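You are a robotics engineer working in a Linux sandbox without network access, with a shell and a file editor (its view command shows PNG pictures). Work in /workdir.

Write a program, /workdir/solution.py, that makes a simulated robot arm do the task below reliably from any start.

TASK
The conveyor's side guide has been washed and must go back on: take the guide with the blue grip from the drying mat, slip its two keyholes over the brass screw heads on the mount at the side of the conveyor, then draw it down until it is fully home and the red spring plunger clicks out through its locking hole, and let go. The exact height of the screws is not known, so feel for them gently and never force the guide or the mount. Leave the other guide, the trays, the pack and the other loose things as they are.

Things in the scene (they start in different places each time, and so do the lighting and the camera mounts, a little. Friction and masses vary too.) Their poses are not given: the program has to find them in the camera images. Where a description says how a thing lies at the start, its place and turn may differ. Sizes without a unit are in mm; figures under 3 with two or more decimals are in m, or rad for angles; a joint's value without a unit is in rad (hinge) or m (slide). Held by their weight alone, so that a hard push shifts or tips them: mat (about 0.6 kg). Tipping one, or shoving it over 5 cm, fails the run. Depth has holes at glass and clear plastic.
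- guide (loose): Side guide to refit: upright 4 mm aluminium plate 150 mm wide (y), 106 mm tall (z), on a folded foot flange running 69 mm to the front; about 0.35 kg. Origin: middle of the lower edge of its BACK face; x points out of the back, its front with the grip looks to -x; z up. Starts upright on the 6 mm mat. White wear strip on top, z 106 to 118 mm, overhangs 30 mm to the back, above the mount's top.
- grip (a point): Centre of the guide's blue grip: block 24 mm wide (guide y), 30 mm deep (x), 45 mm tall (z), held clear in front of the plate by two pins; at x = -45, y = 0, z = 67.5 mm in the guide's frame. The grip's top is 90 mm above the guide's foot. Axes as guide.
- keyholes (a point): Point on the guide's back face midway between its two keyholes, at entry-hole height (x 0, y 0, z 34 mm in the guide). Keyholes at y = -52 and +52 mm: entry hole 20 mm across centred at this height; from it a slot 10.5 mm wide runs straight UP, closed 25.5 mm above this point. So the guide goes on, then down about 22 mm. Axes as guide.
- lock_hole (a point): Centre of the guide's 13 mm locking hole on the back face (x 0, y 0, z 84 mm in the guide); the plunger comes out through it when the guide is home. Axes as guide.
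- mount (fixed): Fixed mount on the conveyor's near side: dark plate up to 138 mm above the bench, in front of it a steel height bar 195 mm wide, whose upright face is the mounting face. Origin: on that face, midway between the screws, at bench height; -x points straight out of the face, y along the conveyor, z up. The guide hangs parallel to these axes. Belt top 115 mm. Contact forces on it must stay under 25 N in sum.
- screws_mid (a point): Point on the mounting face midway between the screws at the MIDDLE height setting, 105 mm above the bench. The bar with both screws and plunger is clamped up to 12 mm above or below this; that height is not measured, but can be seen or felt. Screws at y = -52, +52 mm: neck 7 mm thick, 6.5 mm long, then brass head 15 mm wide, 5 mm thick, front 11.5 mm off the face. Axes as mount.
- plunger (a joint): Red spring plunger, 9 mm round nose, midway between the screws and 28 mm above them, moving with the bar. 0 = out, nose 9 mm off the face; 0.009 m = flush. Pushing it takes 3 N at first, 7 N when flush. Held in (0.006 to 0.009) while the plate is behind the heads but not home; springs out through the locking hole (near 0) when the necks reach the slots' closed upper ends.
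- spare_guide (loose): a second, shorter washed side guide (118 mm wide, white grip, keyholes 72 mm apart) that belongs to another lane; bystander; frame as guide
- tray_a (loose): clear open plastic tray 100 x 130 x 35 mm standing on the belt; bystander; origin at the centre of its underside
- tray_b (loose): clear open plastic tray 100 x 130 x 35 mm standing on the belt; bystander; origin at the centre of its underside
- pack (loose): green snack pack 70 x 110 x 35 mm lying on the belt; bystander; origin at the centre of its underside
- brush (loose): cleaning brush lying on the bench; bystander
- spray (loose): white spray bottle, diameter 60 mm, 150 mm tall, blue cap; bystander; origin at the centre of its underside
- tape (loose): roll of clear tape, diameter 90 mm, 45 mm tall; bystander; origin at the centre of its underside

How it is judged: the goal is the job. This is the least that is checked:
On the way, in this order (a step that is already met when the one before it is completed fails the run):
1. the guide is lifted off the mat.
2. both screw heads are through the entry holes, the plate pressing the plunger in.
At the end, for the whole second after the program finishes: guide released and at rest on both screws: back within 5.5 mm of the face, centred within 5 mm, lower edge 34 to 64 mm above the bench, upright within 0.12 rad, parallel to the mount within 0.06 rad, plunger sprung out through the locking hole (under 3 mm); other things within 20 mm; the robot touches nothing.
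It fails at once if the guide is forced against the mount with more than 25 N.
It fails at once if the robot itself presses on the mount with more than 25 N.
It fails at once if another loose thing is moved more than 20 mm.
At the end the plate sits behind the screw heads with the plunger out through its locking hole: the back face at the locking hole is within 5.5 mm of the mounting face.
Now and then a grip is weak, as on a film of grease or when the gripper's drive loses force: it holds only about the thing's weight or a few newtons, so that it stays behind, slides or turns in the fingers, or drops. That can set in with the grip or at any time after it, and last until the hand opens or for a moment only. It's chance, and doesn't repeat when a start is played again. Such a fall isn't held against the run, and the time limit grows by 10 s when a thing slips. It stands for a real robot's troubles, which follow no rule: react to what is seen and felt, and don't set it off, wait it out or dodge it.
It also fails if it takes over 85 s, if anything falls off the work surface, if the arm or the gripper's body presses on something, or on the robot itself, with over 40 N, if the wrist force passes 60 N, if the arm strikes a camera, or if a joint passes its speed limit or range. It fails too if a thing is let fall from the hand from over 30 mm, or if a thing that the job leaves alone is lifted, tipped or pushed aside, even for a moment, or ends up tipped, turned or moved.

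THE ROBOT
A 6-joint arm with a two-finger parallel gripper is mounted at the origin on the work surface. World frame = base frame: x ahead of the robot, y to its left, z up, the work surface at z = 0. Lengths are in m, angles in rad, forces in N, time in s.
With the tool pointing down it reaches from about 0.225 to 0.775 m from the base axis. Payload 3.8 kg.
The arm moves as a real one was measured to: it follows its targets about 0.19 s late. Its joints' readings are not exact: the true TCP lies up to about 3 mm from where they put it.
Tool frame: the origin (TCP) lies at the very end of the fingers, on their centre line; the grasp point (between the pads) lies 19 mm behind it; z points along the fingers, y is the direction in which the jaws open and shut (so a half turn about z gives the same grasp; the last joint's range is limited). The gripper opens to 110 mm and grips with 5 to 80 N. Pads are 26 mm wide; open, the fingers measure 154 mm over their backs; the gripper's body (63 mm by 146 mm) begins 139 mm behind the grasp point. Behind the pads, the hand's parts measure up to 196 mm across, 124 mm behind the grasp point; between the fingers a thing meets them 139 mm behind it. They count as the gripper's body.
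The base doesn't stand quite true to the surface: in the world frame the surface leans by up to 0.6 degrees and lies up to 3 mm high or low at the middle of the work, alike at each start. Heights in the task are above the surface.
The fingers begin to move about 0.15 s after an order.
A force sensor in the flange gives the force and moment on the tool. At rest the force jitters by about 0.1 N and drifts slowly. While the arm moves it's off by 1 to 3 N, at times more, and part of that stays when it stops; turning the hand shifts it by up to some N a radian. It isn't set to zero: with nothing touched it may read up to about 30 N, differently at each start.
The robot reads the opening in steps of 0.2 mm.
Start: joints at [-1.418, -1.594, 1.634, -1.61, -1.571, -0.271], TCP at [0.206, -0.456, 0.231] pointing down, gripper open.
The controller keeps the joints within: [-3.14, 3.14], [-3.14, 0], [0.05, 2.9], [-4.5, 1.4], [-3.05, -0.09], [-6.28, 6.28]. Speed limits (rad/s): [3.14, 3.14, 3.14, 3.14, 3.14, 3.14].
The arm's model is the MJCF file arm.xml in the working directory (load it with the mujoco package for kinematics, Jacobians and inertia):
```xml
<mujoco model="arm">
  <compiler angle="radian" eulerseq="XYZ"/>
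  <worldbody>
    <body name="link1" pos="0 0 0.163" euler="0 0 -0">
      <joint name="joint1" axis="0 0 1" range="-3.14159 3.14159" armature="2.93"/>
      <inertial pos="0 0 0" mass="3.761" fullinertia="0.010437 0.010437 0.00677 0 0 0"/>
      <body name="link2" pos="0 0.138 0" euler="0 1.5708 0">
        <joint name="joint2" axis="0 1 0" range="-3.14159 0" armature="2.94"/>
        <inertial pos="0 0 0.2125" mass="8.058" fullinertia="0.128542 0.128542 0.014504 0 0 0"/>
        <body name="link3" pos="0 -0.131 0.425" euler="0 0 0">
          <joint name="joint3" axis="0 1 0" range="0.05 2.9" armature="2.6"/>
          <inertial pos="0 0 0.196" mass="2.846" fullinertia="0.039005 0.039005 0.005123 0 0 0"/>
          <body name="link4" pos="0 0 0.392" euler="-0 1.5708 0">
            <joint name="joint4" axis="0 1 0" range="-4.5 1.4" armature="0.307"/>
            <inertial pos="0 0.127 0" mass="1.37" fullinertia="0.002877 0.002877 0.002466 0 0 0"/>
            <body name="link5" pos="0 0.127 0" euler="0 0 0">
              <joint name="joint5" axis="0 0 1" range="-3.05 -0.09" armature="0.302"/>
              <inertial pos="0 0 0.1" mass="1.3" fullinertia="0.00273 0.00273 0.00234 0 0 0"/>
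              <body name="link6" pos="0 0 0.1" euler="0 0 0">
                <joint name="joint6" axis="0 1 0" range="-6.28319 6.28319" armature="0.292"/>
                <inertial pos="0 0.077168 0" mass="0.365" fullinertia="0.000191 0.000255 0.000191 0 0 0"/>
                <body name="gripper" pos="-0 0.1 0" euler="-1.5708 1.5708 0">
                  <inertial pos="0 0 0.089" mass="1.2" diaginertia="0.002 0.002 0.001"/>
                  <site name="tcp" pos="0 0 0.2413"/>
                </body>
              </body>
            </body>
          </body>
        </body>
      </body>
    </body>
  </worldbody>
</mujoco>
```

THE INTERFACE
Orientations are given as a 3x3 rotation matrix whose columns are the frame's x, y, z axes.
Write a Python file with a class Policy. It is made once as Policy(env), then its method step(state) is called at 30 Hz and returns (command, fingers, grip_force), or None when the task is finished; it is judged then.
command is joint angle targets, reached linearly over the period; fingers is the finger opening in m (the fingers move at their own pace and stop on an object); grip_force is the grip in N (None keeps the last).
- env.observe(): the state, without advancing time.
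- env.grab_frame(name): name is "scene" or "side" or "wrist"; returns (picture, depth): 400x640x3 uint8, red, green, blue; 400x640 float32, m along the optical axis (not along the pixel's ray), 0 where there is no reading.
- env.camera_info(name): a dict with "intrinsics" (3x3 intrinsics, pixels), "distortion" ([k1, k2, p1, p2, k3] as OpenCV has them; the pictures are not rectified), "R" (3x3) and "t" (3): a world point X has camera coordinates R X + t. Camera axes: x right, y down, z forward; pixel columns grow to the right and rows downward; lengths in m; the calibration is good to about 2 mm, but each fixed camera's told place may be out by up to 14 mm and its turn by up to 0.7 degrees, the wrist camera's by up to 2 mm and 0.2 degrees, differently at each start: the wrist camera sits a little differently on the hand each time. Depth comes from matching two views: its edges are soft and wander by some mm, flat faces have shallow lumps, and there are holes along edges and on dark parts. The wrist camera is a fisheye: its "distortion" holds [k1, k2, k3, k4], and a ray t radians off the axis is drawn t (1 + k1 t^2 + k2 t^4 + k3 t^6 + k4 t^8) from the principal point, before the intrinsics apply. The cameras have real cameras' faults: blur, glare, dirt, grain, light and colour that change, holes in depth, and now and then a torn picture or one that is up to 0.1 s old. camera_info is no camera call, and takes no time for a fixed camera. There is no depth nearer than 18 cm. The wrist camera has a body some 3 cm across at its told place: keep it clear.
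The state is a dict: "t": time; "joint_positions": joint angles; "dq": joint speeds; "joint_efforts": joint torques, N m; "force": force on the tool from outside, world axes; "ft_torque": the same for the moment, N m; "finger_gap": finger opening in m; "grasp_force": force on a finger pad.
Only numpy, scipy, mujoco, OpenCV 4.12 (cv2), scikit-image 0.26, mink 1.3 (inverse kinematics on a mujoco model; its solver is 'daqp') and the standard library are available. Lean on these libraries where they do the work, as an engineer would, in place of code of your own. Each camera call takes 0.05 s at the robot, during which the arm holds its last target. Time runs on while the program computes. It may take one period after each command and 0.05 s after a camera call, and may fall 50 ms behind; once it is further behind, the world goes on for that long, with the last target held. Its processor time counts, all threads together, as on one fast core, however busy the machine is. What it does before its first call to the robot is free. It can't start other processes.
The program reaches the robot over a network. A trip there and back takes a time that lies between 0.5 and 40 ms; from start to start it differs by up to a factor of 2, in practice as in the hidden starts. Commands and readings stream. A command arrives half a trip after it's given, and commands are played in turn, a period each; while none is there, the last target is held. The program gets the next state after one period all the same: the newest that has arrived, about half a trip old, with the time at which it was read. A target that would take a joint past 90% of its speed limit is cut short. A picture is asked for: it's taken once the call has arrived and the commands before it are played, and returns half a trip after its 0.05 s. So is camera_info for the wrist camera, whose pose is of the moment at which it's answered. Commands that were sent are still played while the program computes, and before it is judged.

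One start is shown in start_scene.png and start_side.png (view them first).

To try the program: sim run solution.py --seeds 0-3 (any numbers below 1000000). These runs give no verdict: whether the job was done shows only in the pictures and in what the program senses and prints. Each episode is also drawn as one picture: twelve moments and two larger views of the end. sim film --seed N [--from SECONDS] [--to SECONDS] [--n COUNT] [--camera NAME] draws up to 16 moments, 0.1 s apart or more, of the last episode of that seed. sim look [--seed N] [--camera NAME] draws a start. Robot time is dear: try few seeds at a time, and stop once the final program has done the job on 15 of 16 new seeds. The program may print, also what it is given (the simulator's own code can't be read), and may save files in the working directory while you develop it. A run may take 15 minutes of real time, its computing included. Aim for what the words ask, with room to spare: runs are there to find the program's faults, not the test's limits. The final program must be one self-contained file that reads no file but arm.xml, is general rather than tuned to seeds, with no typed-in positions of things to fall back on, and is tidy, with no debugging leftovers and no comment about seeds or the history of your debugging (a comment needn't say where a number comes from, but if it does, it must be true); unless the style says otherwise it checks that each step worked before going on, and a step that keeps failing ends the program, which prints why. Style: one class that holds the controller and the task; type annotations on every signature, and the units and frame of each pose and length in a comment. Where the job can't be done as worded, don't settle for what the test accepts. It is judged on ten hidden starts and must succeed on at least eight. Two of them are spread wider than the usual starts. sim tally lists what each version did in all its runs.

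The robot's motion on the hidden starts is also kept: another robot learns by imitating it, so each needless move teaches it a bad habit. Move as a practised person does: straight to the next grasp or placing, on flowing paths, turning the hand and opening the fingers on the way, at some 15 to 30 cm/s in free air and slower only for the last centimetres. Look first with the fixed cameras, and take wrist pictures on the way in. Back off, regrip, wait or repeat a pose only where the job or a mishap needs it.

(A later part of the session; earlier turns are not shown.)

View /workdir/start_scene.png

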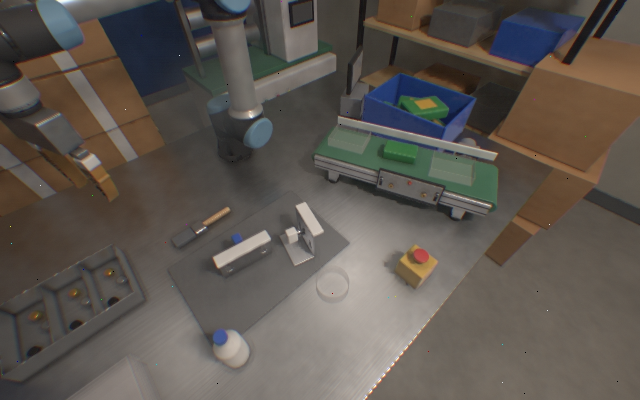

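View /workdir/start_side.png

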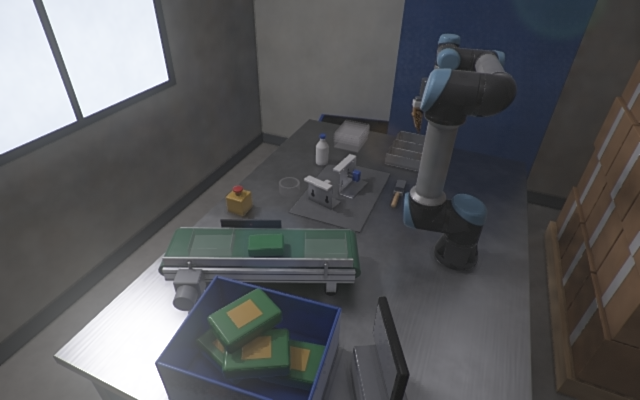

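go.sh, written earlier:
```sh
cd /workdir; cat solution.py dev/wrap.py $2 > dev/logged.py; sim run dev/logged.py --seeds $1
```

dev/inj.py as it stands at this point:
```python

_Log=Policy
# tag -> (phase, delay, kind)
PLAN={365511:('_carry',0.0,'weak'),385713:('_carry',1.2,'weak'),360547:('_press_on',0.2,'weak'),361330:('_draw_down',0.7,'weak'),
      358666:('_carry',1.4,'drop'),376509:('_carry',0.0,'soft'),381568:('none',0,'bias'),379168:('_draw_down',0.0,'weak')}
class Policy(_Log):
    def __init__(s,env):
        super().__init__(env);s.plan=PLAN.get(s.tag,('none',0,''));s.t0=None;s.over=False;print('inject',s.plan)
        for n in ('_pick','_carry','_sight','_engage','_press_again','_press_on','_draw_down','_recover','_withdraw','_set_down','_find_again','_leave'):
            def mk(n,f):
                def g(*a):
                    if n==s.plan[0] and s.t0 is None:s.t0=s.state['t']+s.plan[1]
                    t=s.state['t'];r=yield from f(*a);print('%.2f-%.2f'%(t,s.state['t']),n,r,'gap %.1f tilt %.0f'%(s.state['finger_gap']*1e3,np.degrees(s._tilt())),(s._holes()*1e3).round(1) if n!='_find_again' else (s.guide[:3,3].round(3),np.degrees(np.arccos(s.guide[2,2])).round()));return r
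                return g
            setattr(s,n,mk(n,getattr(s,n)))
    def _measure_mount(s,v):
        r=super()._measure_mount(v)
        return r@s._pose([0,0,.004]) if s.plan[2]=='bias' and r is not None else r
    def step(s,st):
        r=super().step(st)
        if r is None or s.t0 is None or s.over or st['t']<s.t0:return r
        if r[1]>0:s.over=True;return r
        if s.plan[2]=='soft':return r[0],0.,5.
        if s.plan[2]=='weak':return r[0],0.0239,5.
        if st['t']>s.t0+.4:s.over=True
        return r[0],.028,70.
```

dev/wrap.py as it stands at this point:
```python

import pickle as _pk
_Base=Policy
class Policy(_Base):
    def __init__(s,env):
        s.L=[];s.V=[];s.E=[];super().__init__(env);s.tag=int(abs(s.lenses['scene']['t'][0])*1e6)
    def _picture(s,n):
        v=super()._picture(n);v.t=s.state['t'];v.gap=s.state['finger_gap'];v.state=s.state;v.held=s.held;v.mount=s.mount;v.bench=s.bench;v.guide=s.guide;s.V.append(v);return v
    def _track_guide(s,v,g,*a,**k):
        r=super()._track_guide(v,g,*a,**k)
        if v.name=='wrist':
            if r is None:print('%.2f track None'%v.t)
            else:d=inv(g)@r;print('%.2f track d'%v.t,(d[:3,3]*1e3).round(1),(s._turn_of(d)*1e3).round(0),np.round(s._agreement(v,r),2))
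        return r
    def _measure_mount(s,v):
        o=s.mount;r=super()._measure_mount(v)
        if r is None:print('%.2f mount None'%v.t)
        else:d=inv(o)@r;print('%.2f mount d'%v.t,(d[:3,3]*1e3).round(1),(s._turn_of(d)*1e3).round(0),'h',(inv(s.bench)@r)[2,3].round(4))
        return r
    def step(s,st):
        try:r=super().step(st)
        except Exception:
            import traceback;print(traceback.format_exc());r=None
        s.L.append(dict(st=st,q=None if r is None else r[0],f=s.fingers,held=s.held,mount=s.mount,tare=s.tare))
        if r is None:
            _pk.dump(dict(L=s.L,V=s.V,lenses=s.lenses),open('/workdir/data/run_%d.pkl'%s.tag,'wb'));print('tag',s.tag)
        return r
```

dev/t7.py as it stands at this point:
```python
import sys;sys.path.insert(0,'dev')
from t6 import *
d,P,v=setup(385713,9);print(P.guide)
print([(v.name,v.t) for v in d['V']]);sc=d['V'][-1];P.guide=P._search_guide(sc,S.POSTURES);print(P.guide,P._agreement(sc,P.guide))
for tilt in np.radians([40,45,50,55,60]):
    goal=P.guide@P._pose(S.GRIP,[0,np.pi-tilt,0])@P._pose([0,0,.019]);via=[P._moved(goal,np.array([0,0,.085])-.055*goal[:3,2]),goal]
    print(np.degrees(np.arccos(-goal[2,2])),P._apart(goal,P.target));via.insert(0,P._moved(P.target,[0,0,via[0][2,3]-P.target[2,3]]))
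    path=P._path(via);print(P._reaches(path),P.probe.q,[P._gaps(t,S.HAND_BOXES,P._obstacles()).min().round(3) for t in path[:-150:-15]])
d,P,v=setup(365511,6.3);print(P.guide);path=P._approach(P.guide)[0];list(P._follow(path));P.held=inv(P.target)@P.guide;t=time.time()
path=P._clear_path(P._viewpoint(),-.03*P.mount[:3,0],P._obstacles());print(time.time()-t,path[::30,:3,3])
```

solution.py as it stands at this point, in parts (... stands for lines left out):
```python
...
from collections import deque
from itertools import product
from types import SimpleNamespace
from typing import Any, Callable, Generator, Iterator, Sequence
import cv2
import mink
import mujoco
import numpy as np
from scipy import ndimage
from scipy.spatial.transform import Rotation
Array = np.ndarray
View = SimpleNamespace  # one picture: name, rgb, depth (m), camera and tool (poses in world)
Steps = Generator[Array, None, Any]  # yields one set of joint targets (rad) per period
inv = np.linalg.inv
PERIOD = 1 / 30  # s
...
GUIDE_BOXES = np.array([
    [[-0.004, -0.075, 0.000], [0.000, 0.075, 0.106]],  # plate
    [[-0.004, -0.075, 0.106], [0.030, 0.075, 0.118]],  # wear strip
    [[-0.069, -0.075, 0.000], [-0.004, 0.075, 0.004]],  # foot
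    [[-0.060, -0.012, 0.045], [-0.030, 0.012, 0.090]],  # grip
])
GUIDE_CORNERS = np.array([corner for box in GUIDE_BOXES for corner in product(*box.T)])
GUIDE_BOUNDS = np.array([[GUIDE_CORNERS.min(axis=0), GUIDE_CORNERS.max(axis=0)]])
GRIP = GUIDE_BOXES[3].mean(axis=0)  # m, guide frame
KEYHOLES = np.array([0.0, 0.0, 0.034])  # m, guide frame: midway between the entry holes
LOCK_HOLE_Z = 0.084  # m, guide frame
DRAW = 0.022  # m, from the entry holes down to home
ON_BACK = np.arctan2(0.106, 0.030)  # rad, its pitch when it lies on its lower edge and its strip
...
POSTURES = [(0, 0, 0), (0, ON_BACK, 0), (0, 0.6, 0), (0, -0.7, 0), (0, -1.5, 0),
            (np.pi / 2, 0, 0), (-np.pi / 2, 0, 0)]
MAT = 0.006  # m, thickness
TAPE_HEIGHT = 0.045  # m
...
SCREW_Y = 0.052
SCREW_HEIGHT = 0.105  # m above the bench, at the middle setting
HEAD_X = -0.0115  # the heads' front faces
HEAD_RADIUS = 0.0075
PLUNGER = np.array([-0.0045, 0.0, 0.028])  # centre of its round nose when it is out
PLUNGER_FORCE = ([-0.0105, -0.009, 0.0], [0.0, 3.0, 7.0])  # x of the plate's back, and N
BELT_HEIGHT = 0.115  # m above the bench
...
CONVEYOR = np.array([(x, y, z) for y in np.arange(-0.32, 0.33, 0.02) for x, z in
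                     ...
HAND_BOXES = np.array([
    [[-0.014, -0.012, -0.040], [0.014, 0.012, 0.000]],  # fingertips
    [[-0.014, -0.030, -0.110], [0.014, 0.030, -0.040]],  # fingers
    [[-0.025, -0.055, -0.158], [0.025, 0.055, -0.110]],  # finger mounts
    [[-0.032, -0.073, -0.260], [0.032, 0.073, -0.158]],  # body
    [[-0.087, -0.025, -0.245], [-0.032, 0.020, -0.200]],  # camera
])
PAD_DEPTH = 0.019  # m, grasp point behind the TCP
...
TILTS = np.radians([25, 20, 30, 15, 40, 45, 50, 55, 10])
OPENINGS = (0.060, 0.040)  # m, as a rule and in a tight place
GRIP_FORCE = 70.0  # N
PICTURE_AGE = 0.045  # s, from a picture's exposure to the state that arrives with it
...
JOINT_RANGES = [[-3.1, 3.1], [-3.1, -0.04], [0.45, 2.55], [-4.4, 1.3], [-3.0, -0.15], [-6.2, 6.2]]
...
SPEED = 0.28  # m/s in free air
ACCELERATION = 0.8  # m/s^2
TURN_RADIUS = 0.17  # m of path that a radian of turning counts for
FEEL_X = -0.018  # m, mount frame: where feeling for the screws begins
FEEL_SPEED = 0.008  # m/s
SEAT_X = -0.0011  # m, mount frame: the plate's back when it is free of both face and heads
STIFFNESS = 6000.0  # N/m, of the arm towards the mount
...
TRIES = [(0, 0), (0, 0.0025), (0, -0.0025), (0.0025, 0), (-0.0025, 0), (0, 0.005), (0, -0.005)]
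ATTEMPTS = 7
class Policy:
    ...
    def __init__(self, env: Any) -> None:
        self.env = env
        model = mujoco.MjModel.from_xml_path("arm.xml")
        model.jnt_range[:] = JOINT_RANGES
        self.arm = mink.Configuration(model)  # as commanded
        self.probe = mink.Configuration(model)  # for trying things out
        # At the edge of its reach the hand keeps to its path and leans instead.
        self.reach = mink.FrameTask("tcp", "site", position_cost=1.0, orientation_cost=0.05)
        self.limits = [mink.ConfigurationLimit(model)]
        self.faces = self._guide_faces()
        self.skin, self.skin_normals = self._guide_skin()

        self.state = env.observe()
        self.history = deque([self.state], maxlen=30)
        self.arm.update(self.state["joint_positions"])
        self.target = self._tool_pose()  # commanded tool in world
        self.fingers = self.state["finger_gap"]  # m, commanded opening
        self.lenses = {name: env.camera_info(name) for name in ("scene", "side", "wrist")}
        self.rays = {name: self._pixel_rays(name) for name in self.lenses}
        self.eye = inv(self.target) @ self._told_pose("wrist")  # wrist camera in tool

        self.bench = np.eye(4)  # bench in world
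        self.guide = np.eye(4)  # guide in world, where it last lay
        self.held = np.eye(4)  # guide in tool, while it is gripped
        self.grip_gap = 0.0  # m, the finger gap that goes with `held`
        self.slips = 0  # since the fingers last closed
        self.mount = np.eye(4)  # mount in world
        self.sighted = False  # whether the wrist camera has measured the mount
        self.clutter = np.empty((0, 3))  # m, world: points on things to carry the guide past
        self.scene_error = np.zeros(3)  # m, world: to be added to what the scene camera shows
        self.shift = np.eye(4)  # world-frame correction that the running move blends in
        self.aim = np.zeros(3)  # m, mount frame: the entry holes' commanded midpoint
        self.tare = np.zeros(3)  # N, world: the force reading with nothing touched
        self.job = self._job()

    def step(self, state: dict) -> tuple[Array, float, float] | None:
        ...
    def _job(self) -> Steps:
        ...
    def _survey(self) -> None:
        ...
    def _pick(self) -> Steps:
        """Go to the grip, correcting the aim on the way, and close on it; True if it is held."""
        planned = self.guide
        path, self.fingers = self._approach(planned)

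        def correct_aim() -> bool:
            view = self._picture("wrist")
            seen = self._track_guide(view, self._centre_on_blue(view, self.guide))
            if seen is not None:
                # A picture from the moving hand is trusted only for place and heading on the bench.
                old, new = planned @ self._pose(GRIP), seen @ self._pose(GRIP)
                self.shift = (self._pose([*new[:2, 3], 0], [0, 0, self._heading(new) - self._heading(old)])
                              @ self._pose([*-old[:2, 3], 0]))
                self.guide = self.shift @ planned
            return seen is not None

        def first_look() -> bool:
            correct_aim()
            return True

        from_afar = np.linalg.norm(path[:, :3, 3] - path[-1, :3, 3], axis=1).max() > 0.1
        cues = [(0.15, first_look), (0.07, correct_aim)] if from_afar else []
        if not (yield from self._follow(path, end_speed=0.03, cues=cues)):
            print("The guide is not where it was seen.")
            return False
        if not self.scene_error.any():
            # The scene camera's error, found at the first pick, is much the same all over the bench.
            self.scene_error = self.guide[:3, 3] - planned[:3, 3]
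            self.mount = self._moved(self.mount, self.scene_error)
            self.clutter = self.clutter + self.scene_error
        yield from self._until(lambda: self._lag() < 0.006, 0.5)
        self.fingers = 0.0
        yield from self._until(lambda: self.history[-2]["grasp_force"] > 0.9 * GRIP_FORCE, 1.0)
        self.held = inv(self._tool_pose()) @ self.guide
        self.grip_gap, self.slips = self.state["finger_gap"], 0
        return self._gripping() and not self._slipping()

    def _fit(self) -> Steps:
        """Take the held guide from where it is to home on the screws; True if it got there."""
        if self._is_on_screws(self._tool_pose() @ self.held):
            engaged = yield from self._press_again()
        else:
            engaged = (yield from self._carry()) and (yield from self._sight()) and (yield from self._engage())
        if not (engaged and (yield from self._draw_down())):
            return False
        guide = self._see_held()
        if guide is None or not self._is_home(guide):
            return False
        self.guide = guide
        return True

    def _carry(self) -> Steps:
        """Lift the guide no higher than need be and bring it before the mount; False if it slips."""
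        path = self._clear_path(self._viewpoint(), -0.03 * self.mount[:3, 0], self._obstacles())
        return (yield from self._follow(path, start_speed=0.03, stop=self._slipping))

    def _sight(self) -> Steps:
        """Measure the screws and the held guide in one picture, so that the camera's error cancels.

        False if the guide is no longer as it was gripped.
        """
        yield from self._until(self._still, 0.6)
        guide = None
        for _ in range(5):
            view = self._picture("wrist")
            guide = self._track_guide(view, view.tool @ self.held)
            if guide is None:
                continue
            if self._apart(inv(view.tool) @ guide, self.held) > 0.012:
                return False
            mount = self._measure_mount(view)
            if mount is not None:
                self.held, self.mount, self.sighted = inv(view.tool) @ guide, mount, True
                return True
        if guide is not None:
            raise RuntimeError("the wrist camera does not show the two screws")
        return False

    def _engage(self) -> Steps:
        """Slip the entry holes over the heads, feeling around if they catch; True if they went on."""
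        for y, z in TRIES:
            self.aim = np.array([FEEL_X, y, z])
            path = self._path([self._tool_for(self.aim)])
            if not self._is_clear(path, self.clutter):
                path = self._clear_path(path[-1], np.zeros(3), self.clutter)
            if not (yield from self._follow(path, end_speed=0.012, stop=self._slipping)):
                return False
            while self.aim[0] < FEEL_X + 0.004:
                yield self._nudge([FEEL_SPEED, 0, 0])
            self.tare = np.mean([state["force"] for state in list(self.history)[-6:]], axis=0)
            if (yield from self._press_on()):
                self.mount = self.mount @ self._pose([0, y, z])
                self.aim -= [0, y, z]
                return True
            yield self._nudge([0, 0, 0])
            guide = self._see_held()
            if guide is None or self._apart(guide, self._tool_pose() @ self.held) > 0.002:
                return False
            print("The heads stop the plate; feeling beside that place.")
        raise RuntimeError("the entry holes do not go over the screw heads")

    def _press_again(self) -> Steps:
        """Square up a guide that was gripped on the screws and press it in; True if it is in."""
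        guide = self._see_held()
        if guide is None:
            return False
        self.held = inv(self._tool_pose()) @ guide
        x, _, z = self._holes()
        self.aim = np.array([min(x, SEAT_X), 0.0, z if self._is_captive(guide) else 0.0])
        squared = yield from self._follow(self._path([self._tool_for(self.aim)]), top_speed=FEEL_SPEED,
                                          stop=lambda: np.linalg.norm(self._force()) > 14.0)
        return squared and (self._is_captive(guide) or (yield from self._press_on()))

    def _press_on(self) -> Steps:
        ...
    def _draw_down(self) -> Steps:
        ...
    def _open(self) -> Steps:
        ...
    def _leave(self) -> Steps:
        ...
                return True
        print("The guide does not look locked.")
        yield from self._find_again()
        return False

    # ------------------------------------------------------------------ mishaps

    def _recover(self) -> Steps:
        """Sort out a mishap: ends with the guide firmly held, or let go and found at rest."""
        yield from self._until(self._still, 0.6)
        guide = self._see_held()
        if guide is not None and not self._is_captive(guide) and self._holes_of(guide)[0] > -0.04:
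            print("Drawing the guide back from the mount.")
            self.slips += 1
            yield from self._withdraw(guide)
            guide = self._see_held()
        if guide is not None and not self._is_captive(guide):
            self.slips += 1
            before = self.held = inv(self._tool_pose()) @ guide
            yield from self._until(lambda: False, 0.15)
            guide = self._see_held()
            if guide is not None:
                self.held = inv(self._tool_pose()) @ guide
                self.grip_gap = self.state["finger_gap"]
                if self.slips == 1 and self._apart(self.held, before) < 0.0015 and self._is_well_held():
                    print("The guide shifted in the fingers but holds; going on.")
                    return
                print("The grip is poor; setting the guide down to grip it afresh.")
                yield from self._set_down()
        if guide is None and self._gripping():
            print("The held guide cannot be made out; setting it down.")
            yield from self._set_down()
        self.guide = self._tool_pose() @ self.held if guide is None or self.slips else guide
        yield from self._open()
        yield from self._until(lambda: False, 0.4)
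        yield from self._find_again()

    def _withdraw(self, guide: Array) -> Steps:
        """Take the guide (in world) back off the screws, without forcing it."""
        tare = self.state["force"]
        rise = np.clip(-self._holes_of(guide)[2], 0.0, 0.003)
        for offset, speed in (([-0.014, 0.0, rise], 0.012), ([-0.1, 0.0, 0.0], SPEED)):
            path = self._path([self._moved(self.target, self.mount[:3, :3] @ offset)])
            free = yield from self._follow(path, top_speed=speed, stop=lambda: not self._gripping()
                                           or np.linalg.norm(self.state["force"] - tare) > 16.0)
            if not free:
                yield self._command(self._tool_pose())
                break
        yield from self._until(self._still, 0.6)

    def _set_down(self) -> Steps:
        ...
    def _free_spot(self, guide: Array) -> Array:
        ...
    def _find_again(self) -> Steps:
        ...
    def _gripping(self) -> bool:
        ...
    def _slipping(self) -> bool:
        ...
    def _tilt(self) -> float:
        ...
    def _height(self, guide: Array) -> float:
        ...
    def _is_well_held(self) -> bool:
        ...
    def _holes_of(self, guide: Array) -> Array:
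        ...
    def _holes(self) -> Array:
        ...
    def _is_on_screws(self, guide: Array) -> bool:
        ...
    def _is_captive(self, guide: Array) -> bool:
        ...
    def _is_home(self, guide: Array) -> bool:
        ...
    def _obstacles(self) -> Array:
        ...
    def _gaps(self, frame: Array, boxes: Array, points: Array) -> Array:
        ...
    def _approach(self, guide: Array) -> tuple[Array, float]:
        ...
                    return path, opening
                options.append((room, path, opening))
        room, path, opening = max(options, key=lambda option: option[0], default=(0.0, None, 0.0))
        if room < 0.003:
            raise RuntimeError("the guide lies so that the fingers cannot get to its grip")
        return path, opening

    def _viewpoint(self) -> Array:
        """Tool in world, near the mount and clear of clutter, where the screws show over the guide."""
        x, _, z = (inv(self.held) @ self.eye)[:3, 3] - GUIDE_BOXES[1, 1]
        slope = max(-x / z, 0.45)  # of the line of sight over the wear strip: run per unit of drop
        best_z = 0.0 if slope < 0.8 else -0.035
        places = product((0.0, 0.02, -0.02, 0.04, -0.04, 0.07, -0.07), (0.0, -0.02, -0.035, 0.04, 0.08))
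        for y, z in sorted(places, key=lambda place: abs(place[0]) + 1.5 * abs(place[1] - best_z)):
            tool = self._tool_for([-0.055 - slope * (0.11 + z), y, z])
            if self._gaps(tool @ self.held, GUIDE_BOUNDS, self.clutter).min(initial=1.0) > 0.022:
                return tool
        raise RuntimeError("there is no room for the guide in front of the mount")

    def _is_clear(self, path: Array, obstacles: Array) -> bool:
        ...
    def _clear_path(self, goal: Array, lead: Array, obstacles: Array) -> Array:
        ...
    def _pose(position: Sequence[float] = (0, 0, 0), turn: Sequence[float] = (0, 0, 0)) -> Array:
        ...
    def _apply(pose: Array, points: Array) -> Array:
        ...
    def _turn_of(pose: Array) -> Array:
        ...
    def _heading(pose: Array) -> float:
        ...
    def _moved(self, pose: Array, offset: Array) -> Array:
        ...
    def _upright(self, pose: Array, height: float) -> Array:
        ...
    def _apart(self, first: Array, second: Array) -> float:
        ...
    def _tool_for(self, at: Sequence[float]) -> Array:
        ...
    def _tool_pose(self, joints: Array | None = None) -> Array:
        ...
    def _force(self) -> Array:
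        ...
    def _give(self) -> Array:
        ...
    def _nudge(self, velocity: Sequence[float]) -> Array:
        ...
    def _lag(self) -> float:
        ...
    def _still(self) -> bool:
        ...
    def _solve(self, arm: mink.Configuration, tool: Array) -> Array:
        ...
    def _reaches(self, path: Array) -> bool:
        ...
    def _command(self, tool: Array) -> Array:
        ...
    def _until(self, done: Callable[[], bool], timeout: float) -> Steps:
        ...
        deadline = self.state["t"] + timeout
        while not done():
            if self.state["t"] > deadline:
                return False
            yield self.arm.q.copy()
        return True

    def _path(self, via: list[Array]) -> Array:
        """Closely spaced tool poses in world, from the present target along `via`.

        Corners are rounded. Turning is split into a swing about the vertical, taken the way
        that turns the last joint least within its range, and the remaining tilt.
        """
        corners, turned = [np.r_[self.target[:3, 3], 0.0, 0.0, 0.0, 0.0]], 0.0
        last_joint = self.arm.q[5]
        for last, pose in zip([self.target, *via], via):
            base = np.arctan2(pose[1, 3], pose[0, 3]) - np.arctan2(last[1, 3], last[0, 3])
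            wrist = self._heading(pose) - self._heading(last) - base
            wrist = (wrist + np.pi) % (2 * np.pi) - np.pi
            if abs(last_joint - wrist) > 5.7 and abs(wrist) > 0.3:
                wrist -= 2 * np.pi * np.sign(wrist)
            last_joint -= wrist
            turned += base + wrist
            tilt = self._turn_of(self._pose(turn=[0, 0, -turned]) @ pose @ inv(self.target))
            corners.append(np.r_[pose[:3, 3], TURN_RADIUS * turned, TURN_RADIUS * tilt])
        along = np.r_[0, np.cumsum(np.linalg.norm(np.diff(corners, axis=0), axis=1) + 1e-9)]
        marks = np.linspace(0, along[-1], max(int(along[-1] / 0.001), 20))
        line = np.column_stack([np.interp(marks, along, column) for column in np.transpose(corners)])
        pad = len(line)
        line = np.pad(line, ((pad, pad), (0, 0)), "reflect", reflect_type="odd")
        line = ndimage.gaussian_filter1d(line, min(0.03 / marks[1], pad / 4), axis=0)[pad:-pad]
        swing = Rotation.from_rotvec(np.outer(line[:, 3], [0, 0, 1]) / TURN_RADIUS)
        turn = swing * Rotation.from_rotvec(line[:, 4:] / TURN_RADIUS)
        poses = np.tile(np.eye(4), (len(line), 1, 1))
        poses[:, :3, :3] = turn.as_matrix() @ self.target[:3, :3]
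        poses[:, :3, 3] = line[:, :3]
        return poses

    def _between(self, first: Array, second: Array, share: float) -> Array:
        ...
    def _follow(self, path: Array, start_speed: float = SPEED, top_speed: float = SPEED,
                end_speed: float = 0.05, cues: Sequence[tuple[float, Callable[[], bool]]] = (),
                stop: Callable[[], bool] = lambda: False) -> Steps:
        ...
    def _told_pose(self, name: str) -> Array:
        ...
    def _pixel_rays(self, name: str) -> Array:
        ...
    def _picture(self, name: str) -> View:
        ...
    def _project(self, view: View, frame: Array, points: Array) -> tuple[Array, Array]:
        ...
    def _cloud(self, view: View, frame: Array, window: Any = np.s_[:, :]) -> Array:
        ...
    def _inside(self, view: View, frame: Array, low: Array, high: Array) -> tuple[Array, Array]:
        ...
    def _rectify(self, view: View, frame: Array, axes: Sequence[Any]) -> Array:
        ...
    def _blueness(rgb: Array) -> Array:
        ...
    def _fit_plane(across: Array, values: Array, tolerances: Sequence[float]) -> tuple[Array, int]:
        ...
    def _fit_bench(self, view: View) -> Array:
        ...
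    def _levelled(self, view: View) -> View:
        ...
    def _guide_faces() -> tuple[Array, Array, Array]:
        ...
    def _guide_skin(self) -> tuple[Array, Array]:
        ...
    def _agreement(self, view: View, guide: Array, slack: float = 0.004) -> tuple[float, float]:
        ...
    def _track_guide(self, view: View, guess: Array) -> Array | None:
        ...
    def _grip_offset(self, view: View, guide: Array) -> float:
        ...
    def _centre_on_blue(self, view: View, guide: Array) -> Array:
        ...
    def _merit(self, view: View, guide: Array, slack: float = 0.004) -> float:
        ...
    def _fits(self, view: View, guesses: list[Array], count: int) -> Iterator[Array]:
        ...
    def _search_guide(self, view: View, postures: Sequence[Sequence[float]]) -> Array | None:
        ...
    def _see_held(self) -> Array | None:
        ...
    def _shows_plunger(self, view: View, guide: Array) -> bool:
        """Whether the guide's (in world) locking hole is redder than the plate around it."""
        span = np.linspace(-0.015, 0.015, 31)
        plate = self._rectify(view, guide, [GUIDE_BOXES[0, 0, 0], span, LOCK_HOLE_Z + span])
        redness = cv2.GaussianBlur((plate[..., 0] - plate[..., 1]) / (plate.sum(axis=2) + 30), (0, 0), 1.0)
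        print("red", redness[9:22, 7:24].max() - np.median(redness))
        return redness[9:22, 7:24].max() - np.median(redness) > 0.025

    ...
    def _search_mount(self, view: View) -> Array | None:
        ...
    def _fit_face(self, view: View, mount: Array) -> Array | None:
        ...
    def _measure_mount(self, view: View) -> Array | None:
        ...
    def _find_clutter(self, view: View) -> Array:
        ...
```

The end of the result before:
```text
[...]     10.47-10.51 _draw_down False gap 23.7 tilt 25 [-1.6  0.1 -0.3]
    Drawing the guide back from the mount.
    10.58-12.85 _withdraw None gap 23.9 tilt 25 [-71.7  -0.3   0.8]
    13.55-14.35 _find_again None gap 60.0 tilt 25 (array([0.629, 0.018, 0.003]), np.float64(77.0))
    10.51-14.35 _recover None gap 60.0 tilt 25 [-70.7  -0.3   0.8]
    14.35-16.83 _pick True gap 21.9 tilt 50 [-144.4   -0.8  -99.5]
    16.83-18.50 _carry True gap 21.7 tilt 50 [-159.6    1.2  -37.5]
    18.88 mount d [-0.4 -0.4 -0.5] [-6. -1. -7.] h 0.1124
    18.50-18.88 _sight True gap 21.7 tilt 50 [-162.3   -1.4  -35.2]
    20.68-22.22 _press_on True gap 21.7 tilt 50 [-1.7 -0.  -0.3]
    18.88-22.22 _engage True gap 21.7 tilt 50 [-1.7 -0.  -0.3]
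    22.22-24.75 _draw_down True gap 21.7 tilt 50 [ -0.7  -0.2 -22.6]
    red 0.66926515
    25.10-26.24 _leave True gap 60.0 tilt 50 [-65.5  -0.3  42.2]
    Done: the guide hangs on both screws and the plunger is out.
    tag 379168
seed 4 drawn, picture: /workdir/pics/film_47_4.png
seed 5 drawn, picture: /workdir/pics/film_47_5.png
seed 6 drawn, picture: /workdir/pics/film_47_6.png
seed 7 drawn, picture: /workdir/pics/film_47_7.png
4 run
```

```bash
cd /workdir; python - <<'E'
s=open('solution.py').read()
def rep(a,b):
    global s
    assert s.count(a)==1,a; s=s.replace(a,b)
def between(a,b,new):
    global s
    i=s.index(a);j=s.index(b,i);s=s[:i]+new+s[j:]
between("    def _fit(self)","    def _engage",'''    def _fit(self) -> Steps:
        """Take the held guide from where it is to home on the screws; True if it got there."""
        if self._is_on_screws(self._tool_pose() @ self.held):
            engaged = yield from self._press_again()
        else:
            engaged = (yield from self._present()) and (yield from self._engage())
        if not (engaged and (yield from self._draw_down())):
            return False
        guide = self._see_held()
        if guide is None or not self._is_home(guide):
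            return False
        self.guide = guide
        return True

    def _present(self) -> Steps:
        """Carry the guide before the mount and measure both in one picture; False if it slipped.

        Seeing the screws and the held guide together makes the camera's own error cancel.
        """
        for further in (0.0, 0.025, 0.05):
            path = self._clear_path(self._viewpoint(further), -0.03 * self.mount[:3, 0], self._obstacles())
            if not (yield from self._follow(path, start_speed=0.03, end_speed=0.025, stop=self._slipping)):
                return False
            yield from self._until(self._still, 0.6)
            for _ in range(2):
                view = self._picture("wrist")
                guide = self._track_guide(view, view.tool @ self.held)
                in_place = guide is not None and self._apart(guide, view.tool @ self.held) < 0.012
                mount = self._measure_mount(view) if in_place else None
                if mount is not None:
                    self.held, self.mount, self.sighted = inv(view.tool) @ guide, mount, True
                    return True
            if not in_place:
                return False
        raise RuntimeError("the wrist camera does not show the two screws")

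''')
rep('''    def _viewpoint(self) -> Array:
        """Tool in world, near the mount and clear of clutter, where the screws show over the guide."""''','''    def _viewpoint(self, further: float) -> Array:
        """Tool in world, clear of clutter and `further` m beyond where the screws show over the guide."""''')
rep("[-0.055 - slope * (0.11 + z), y, z]","[-0.055 - further - slope * (0.11 + z), y, z]")
between("    def _recover","    def _withdraw",'''    def _recover(self) -> Steps:
        """Sort out a mishap: ends with the guide firmly held, or let go and found at rest."""
        yield from self._until(self._still, 0.6)
        self._update_held()
        if self._gripping() and not self._is_captive(self._tool_pose() @ self.held):
            at_mount = self._holes()[0] > -0.04
            if at_mount:
                print("Drawing the guide back from the mount.")
                yield from self._withdraw()
            before = self.held
            yield from self._wait(0.15)
            steady = self._update_held() and self._apart(self.held, before) < 0.0015
            if steady and not at_mount and not self.shifted and self._is_well_held():
                print("The guide shifted in the fingers but holds; going on.")
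                self.shifted = True
                return
            if self._gripping():
                print("The grip is poor; setting the guide down to grip it afresh.")
                yield from self._set_down()
        if self.fingers == 0.0:
            self.guide = self._tool_pose() @ self.held
        yield from self._open()
        yield from self._wait(0.4)
        yield from self._find_again()
        print("The guide is at rest and found again.")

    def _update_held(self) -> bool:
        """Measure how the guide now sits in the fingers; False if it is not seen in them."""
        guide = self._see_held()
        if guide is not None:
            self.held, self.grip_gap = inv(self._tool_pose()) @ guide, self.state["finger_gap"]
        return guide is not None

''')
rep('''    def _withdraw(self, guide: Array) -> Steps:
        """Take the guide (in world) back off the screws, without forcing it."""''','''    def _withdraw(self) -> Steps:
        """Take the held guide back off the screws, without forcing it."""''')
rep("-self._holes_of(guide)[2], 0.0","-self._holes()[2], 0.0")
rep("        self.slips = 0  # since the fingers last closed","        self.shifted = False  # whether the guide has slipped since the fingers last closed")
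rep('self.grip_gap, self.slips = self.state["finger_gap"], 0','self.grip_gap, self.shifted = self.state["finger_gap"], False')
rep('''        guide = self._see_held()
        if guide is None:
            return False
        self.held = inv(self._tool_pose()) @ guide
        x, _, z = self._holes()
        self.aim = np.array([min(x, SEAT_X), 0.0, z if self._is_captive(guide) else 0.0])
''','''        if not self._update_held():
            return False
        x, _, z = self._holes()
        captive = self._is_captive(self._tool_pose() @ self.held)
        self.aim = np.array([min(x, SEAT_X), 0.0, z if captive else 0.0])
''')
rep("(self._is_captive(guide) or (yield from self._press_on()))","(captive or (yield from self._press_on()))")
rep("    def _path(self,",'''    def _wait(self, duration: float) -> Steps:
        """Hold the pose for `duration` s."""
        yield from self._until(lambda: False, duration)

    def _path(self,''')
rep('        print("red", redness[9:22, 7:24].max() - np.median(redness))\n','')
open('solution.py','w').write(s)
E
sed -i 's/P._viewpoint()/P._viewpoint(0.)/' dev/t3.py dev/t7.py
python - <<'E'
s=open('/workdir/dev/inj.py').read()
i=s.index('PLAN=');j=s.index('class Policy')
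s=s[:i]+"PLAN={340118:('_present',1.2,'soft'),390034:('_present',1.5,'blip'),409667:('_press_on',0.5,'soft'),336784:('_engage',0.3,'blip')}\n"+s[j:]
s=s.replace("'_carry','_sight',","'_present',").replace("        if s.plan[2]=='soft'","        if s.plan[2]=='blip':return (r[0],0.,5.) if st['t']<s.t0+.2 else r\n        if s.plan[2]=='soft'")
open('/workdir/dev/inj.py','w').write(s)
E
bash dev/go.sh 8-11 dev/inj.py | grep -v ' track None'
```

```text
seed 8: ran (26.78 s, 4.28 s of it while the program computed)
  peaks (forces smoothed over 0.04 s; joint_speed as a share of its limit): {'wrist_N': 10.95, 'joint_speed': 0.56}
  printed:
    inject ('_present', 1.2, 'soft')
    2.55 track d [14.9 -2.3 -0.8] [-11.   7.  23.] [0.8  0.01]
    2.98 track d [-1.4  0.4 -0.2] [-12.   2.   8.] [0.91 0.01]
    0.19-4.01 _pick True gap 21.7 tilt 25 [-287.8  288.1  -65. ]
    4.01-5.28 _present False gap 23.7 tilt 25 [-226.8  164.6   -4.1]
    5.83 track d [ 1.1 -1.5 -9.8] [  4. -11.  -4.] [0.35 0.  ]
    5.83 track d [12.1 -1.6 -3.2] [   4. -163.   -5.] [0.36 0.  ]
    5.83 track d [21.4 -1.7  5. ] [   3. -311.   -5.] [0.35 0.  ]
    6.08 track d [-0.1  0.1 -0.3] [1. 3. 0.] [0.36 0.  ]
    The grip is poor; setting the guide down to grip it afresh.
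    6.08-8.02 _set_down None gap 23.7 tilt 85 [-250.5   94.2  -87.4]
    8.80 track d [ 3.   1.  -0.3] [ 6.  5. -4.] [0.47 0.  ]
    8.80 track d [-0.5  0.9 -3.1] [ 3.  6. -2.] [0.47 0.  ]
    8.80 track d [  0.1 -13.5  -1.4] [-251.    6.   68.] [0.47 0.  ]
    8.80 track d [ 0.2 15.3 -1. ] [253.   6. -72.] [0.47 0.  ]
    8.80 track d [  1.5 -27.1   3.7] [-503.    6.  140.] [0.47 0.  ]
    8.80 track d [ 1.8 28.5  4.5] [ 506.    5. -143.] [0.47 0.  ]
    8.80 track d [-34.5  34.6  -3.3] [407. 449. 154.] [0.51 0.15]
    8.80 track d [-30.7 -17.3  -4.6] [ -78.  415. -219.] [0.43 0.19]
    8.80 track d [-35.7  27.   -4.2] [289. 487. 127.] [0.51 0.14]
    8.80 track d [-34.9  16.   -3.4] [157. 511.  98.] [0.47 0.05]
    8.72-8.80 _find_again None gap 60.0 tilt 85 (array([ 0.608, -0.042,  0.004]), np.float64(75.0))
    The guide is at rest and found again.
    5.28-8.80 _recover None gap 60.0 tilt 85 [-250.5   94.3  -87.3]
    13.88 track d [1.2 0.6 3.6] [-10.   7.   5.] [0.7  0.02]
    14.33 track d [ 3.8  1.4 -0.6] [-1. -1.  8.] [0.88 0.02]
    8.80-15.37 _pick True gap 21.1 tilt 40 [-249.3   95.3  -90.4]
    17.65 track d [-0.1  0.3 -0.1] [2. 3. 4.] [0.63 0.01]
    17.65 mount d [ 5.3 -2.3 -9.2] [-13.  -1. -12.] h 0.0962
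    15.37-17.65 _present True gap 21.1 tilt 40 [-139.     1.4  -26.1]
    19.41-21.01 _press_on True gap 21.1 tilt 40 [-1.7  0.1 -0.4]
    17.65-21.01 _engage True gap 21.1 tilt 40 [-1.7  0.1 -0.4]
    21.01-23.91 _draw_down True gap 21.1 tilt 40 [ -0.9   0.1 -23.9]
    23.99 track d [0.6 0.1 0.5] [-0. -9. -1.] [0.64 0.  ]
    25.42 track d [ 1.5 -0.8  0.5] [ -2. -45.   1.] [0.79 0.  ]
    24.26-25.42 _leave True gap 60.0 tilt 40 [-65.7  -0.   40.9]
    Done: the guide hangs on both screws and the plunger is out.
    tag 340118
seed 9: ran (18.12 s, 0.49 s of it while the program computed)
  peaks (forces smoothed over 0.04 s; joint_speed as a share of its limit): {'wrist_N': 11.43, 'joint_speed': 0.43}
  printed:
    inject ('_present', 1.5, 'blip')
    3.00 track d [-10.   -5.6  -0.2] [-10.  -2.  23.] [0.89 0.  ]
    3.42 track d [-3.1 -2.8  0.4] [-11.  -3.  -7.] [0.93 0.01]
    0.28-4.45 _pick True gap 21.9 tilt 25 [-410.3  283.1  -65. ]
    4.45-6.04 _present False gap 23.7 tilt 25 [-333.2  205.6   93.3]
    6.58 track d [-12.2  -2.5  -7.8] [ -1. 168.  -3.] [0.66 0.  ]
    6.58 track d [-18.7  -1.2  -6.2] [ -1. 168.  -2.] [0.66 0.  ]
    6.58 track d [-6.9 -1.4 -1.4] [-1. 19. -2.] [0.66 0.  ]
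    6.58 track d [ 4.1 -1.4  4.9] [  -1. -132.   -3.] [0.66 0.  ]
    6.58 track d [-31.2  -1.4  -9.1] [ -2. 319.  -2.] [0.66 0.  ]
    6.84 track d [-0.  -0.2  0. ] [-1.  0. -0.] [0.67 0.  ]
    The guide shifted in the fingers but holds; going on.
    6.04-6.84 _recover None gap 21.7 tilt 35 [-294.9  159.6   85.5]
    9.24 track d [ 0.   0.6 -0.1] [ 2. -1.  1.] [0.67 0.  ]
    9.24 mount d [-1.8  3.9 -9. ] [-12.  -6.  34.] h 0.0941
    6.84-9.24 _present True gap 21.7 tilt 35 [-118.6    1.2  -25.1]
    10.94-12.54 _press_on True gap 21.7 tilt 35 [-1.7  0.1 -0.3]
    9.24-12.54 _engage True gap 21.7 tilt 35 [-1.7  0.1 -0.3]
    12.54-15.31 _draw_down True gap 21.7 tilt 35 [ -0.8   0.1 -23.4]
    15.39 track d [ 0.2 -0.1  0.2] [-0. -3.  0.] [0.66 0.  ]
    16.81 track d [2.1 0.2 0.5] [  2. -55.   1.] [0.84 0.01]
    15.66-16.81 _leave True gap 60.0 tilt 35 [-65.6  -0.   41.4]
    Done: the guide hangs on both screws and the plunger is out.
    tag 390034
seed 10: ran (13.82 s, 0.52 s of it while the program computed)
  peaks (forces smoothed over 0.04 s; joint_speed as a share of its limit): {'wrist_N': 5.27, 'joint_speed': 0.37}
  printed:
    inject ('_press_on', 0.5, 'soft')
    2.12 track d [-1.   1.3 -0.2] [-4.  4. 11.] [0.93 0.01]
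    2.55 track d [-2.7 -1.4 -0.1] [-4. -1. -9.] [0.92 0.  ]
    0.27-3.62 _pick True gap 21.7 tilt 25 [-384.8  262.1  -65. ]
    7.08 track d [-0.6  0.5 -1.1] [-2.  4.  1.] [0.6 0. ]
    7.08 mount d [ 1.8  6.1 -2.6] [-6. -2. 31.] h 0.1039
    3.62-7.08 _present True gap 21.7 tilt 25 [-125.5   -1.4    1.8]
    8.75-9.32 _press_on False gap 23.7 tilt 25 [-11.    0.2  -0.4]
    9.45 track d [-10.8   0.2  -6.9] [  3. 153.   0.] [0.68 0.01]
    9.45 track d [ 6.9 -0.8  6. ] [   3. -148.    1.] [0.68 0.01]
    9.45 track d [-15.9  -0.9  -5.7] [  3. 153.   0.] [0.69 0.01]
    9.45 track d [-4.1 -0.8 -0.7] [3. 3. 0.] [0.68 0.01]
    9.45 track d [-28.4  -0.8  -9.2] [  3. 303.  -0.] [0.68 0.01]
    7.08-9.45 _engage False gap 23.7 tilt 25 [-10.    0.2  -0.4]
    9.62 track d [-35.4   0.1 -15.8] [  3. 464.   0.] [0.52 0.01]
    9.62 track d [ 6.1 -1.1  2.1] [   2. -135.    1.] [0.52 0.01]
    9.62 track d [-5.  -1.1 -3.9] [ 1. 15.  1.] [0.52 0.01]
    9.62 track d [16.2 -1.2  9.8] [   1. -286.    1.] [0.52 0.01]
    9.62 track d [-17.2  -1.   -8.1] [  2. 165.   1.] [0.52 0.01]
    Drawing the guide back from the mount.
    9.62-12.08 _withdraw None gap 23.7 tilt 52 [-142.5    0.2  -16.8]
    12.34 track d [-18.1   0.2 -10.9] [  2. 253.   0.] [0.43 0.  ]
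    12.34 track d [ 9.4 -0.9  1.2] [   2. -196.    0.] [0.43 0.  ]
    12.34 track d [-77.5  -0.9  -5.8] [  2. 853.  -0.] [0.43 0.01]
    12.34 track d [-63.9  -1.1  -9.5] [  2. 704.  -1.] [0.43 0.  ]
    12.34 track d [-1.9 -0.9 -5.2] [  2. -46.   0.] [0.43 0.  ]
    The grip is poor; setting the guide down to grip it afresh.
    Stopped: there is no free spot to set the guide down.
    tag 409667
seed 11: ran (18.37 s, 0.37 s of it while the program computed)
  peaks (forces smoothed over 0.04 s; joint_speed as a share of its limit): {'wrist_N': 10.17, 'joint_speed': 0.66}
  printed:
    inject ('_engage', 0.3, 'blip')
    2.33 track d [-7.4 13.3 -1.2] [-8. 12. 14.] [0.55 0.01]
    2.78 track d [-1.5 -1.3 -0.1] [-6.  7. -0.] [0.92 0.02]
    0.30-3.85 _pick True gap 21.7 tilt 25 [-227.6   59.6  -65. ]
    6.98 track d [-0.3 -1.1 -0.7] [-6.  5. 12.] [0.6 0. ]
    6.98 mount d [-0.4  1.5 12.1] [-13.  -1.  13.] h 0.1166
    3.85-6.98 _present True gap 21.7 tilt 25 [-123.4   -0.6  -12.7]
    6.98-7.35 _engage False gap 23.7 tilt 25 [-111.2   -0.5  -11.4]
    7.88 track d [-13.4  -0.2  -9.3] [  5. 185. -13.] [0.66 0.  ]
    7.88 track d [-18.4  -1.3  -6.8] [  5. 185. -13.] [0.66 0.  ]
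    7.88 track d [-6.5 -1.3 -2.1] [  6.  35. -13.] [0.66 0.  ]
    7.88 track d [ 4.5 -1.2  4. ] [   7. -114.  -12.] [0.66 0.  ]
    7.88 track d [-31.   -1.2  -9.6] [  5. 336. -14.] [0.66 0.  ]
    8.14 track d [ 0.   0.1 -0. ] [-0. -0. -1.] [0.66 0.  ]
    The guide shifted in the fingers but holds; going on.
    7.35-8.14 _recover None gap 21.1 tilt 36 [-78.3  -0.6 -16.4]
    9.47 track d [-0.   0.1 -0. ] [-0.  0.  1.] [0.66 0.  ]
    9.47 mount d [ 0.2 -0.3 -0.5] [-2.  0. -4.] h 0.1163
    8.14-9.47 _present True gap 21.1 tilt 36 [-1.231e+02  1.000e-01 -3.460e+01]
    11.13-12.70 _press_on True gap 21.1 tilt 36 [-1.7  0.  -0.2]
    9.47-12.70 _engage True gap 21.1 tilt 36 [-1.7  0.  -0.2]
    12.70-15.50 _draw_down True gap 21.1 tilt 36 [ -0.9   0.  -23.4]
    15.59 track d [ 0.7 -0.2  0.5] [  0. -10.   1.] [0.67 0.  ]
    17.06 track d [1.5 0.  0.4] [  0. -47.   1.] [0.83 0.  ]
    15.89-17.06 _leave True gap 60.0 tilt 36 [-65.7  -0.   41.4]
    Done: the guide hangs on both screws and the plunger is out.
    tag 336784
seed 8 drawn, picture: /workdir/pics/film_51_8.png
seed 9 drawn, picture: /workdir/pics/film_51_9.png
seed 10 drawn, picture: /workdir/pics/film_51_10.png
seed 11 drawn, picture: /workdir/pics/film_51_11.png
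4 run
```

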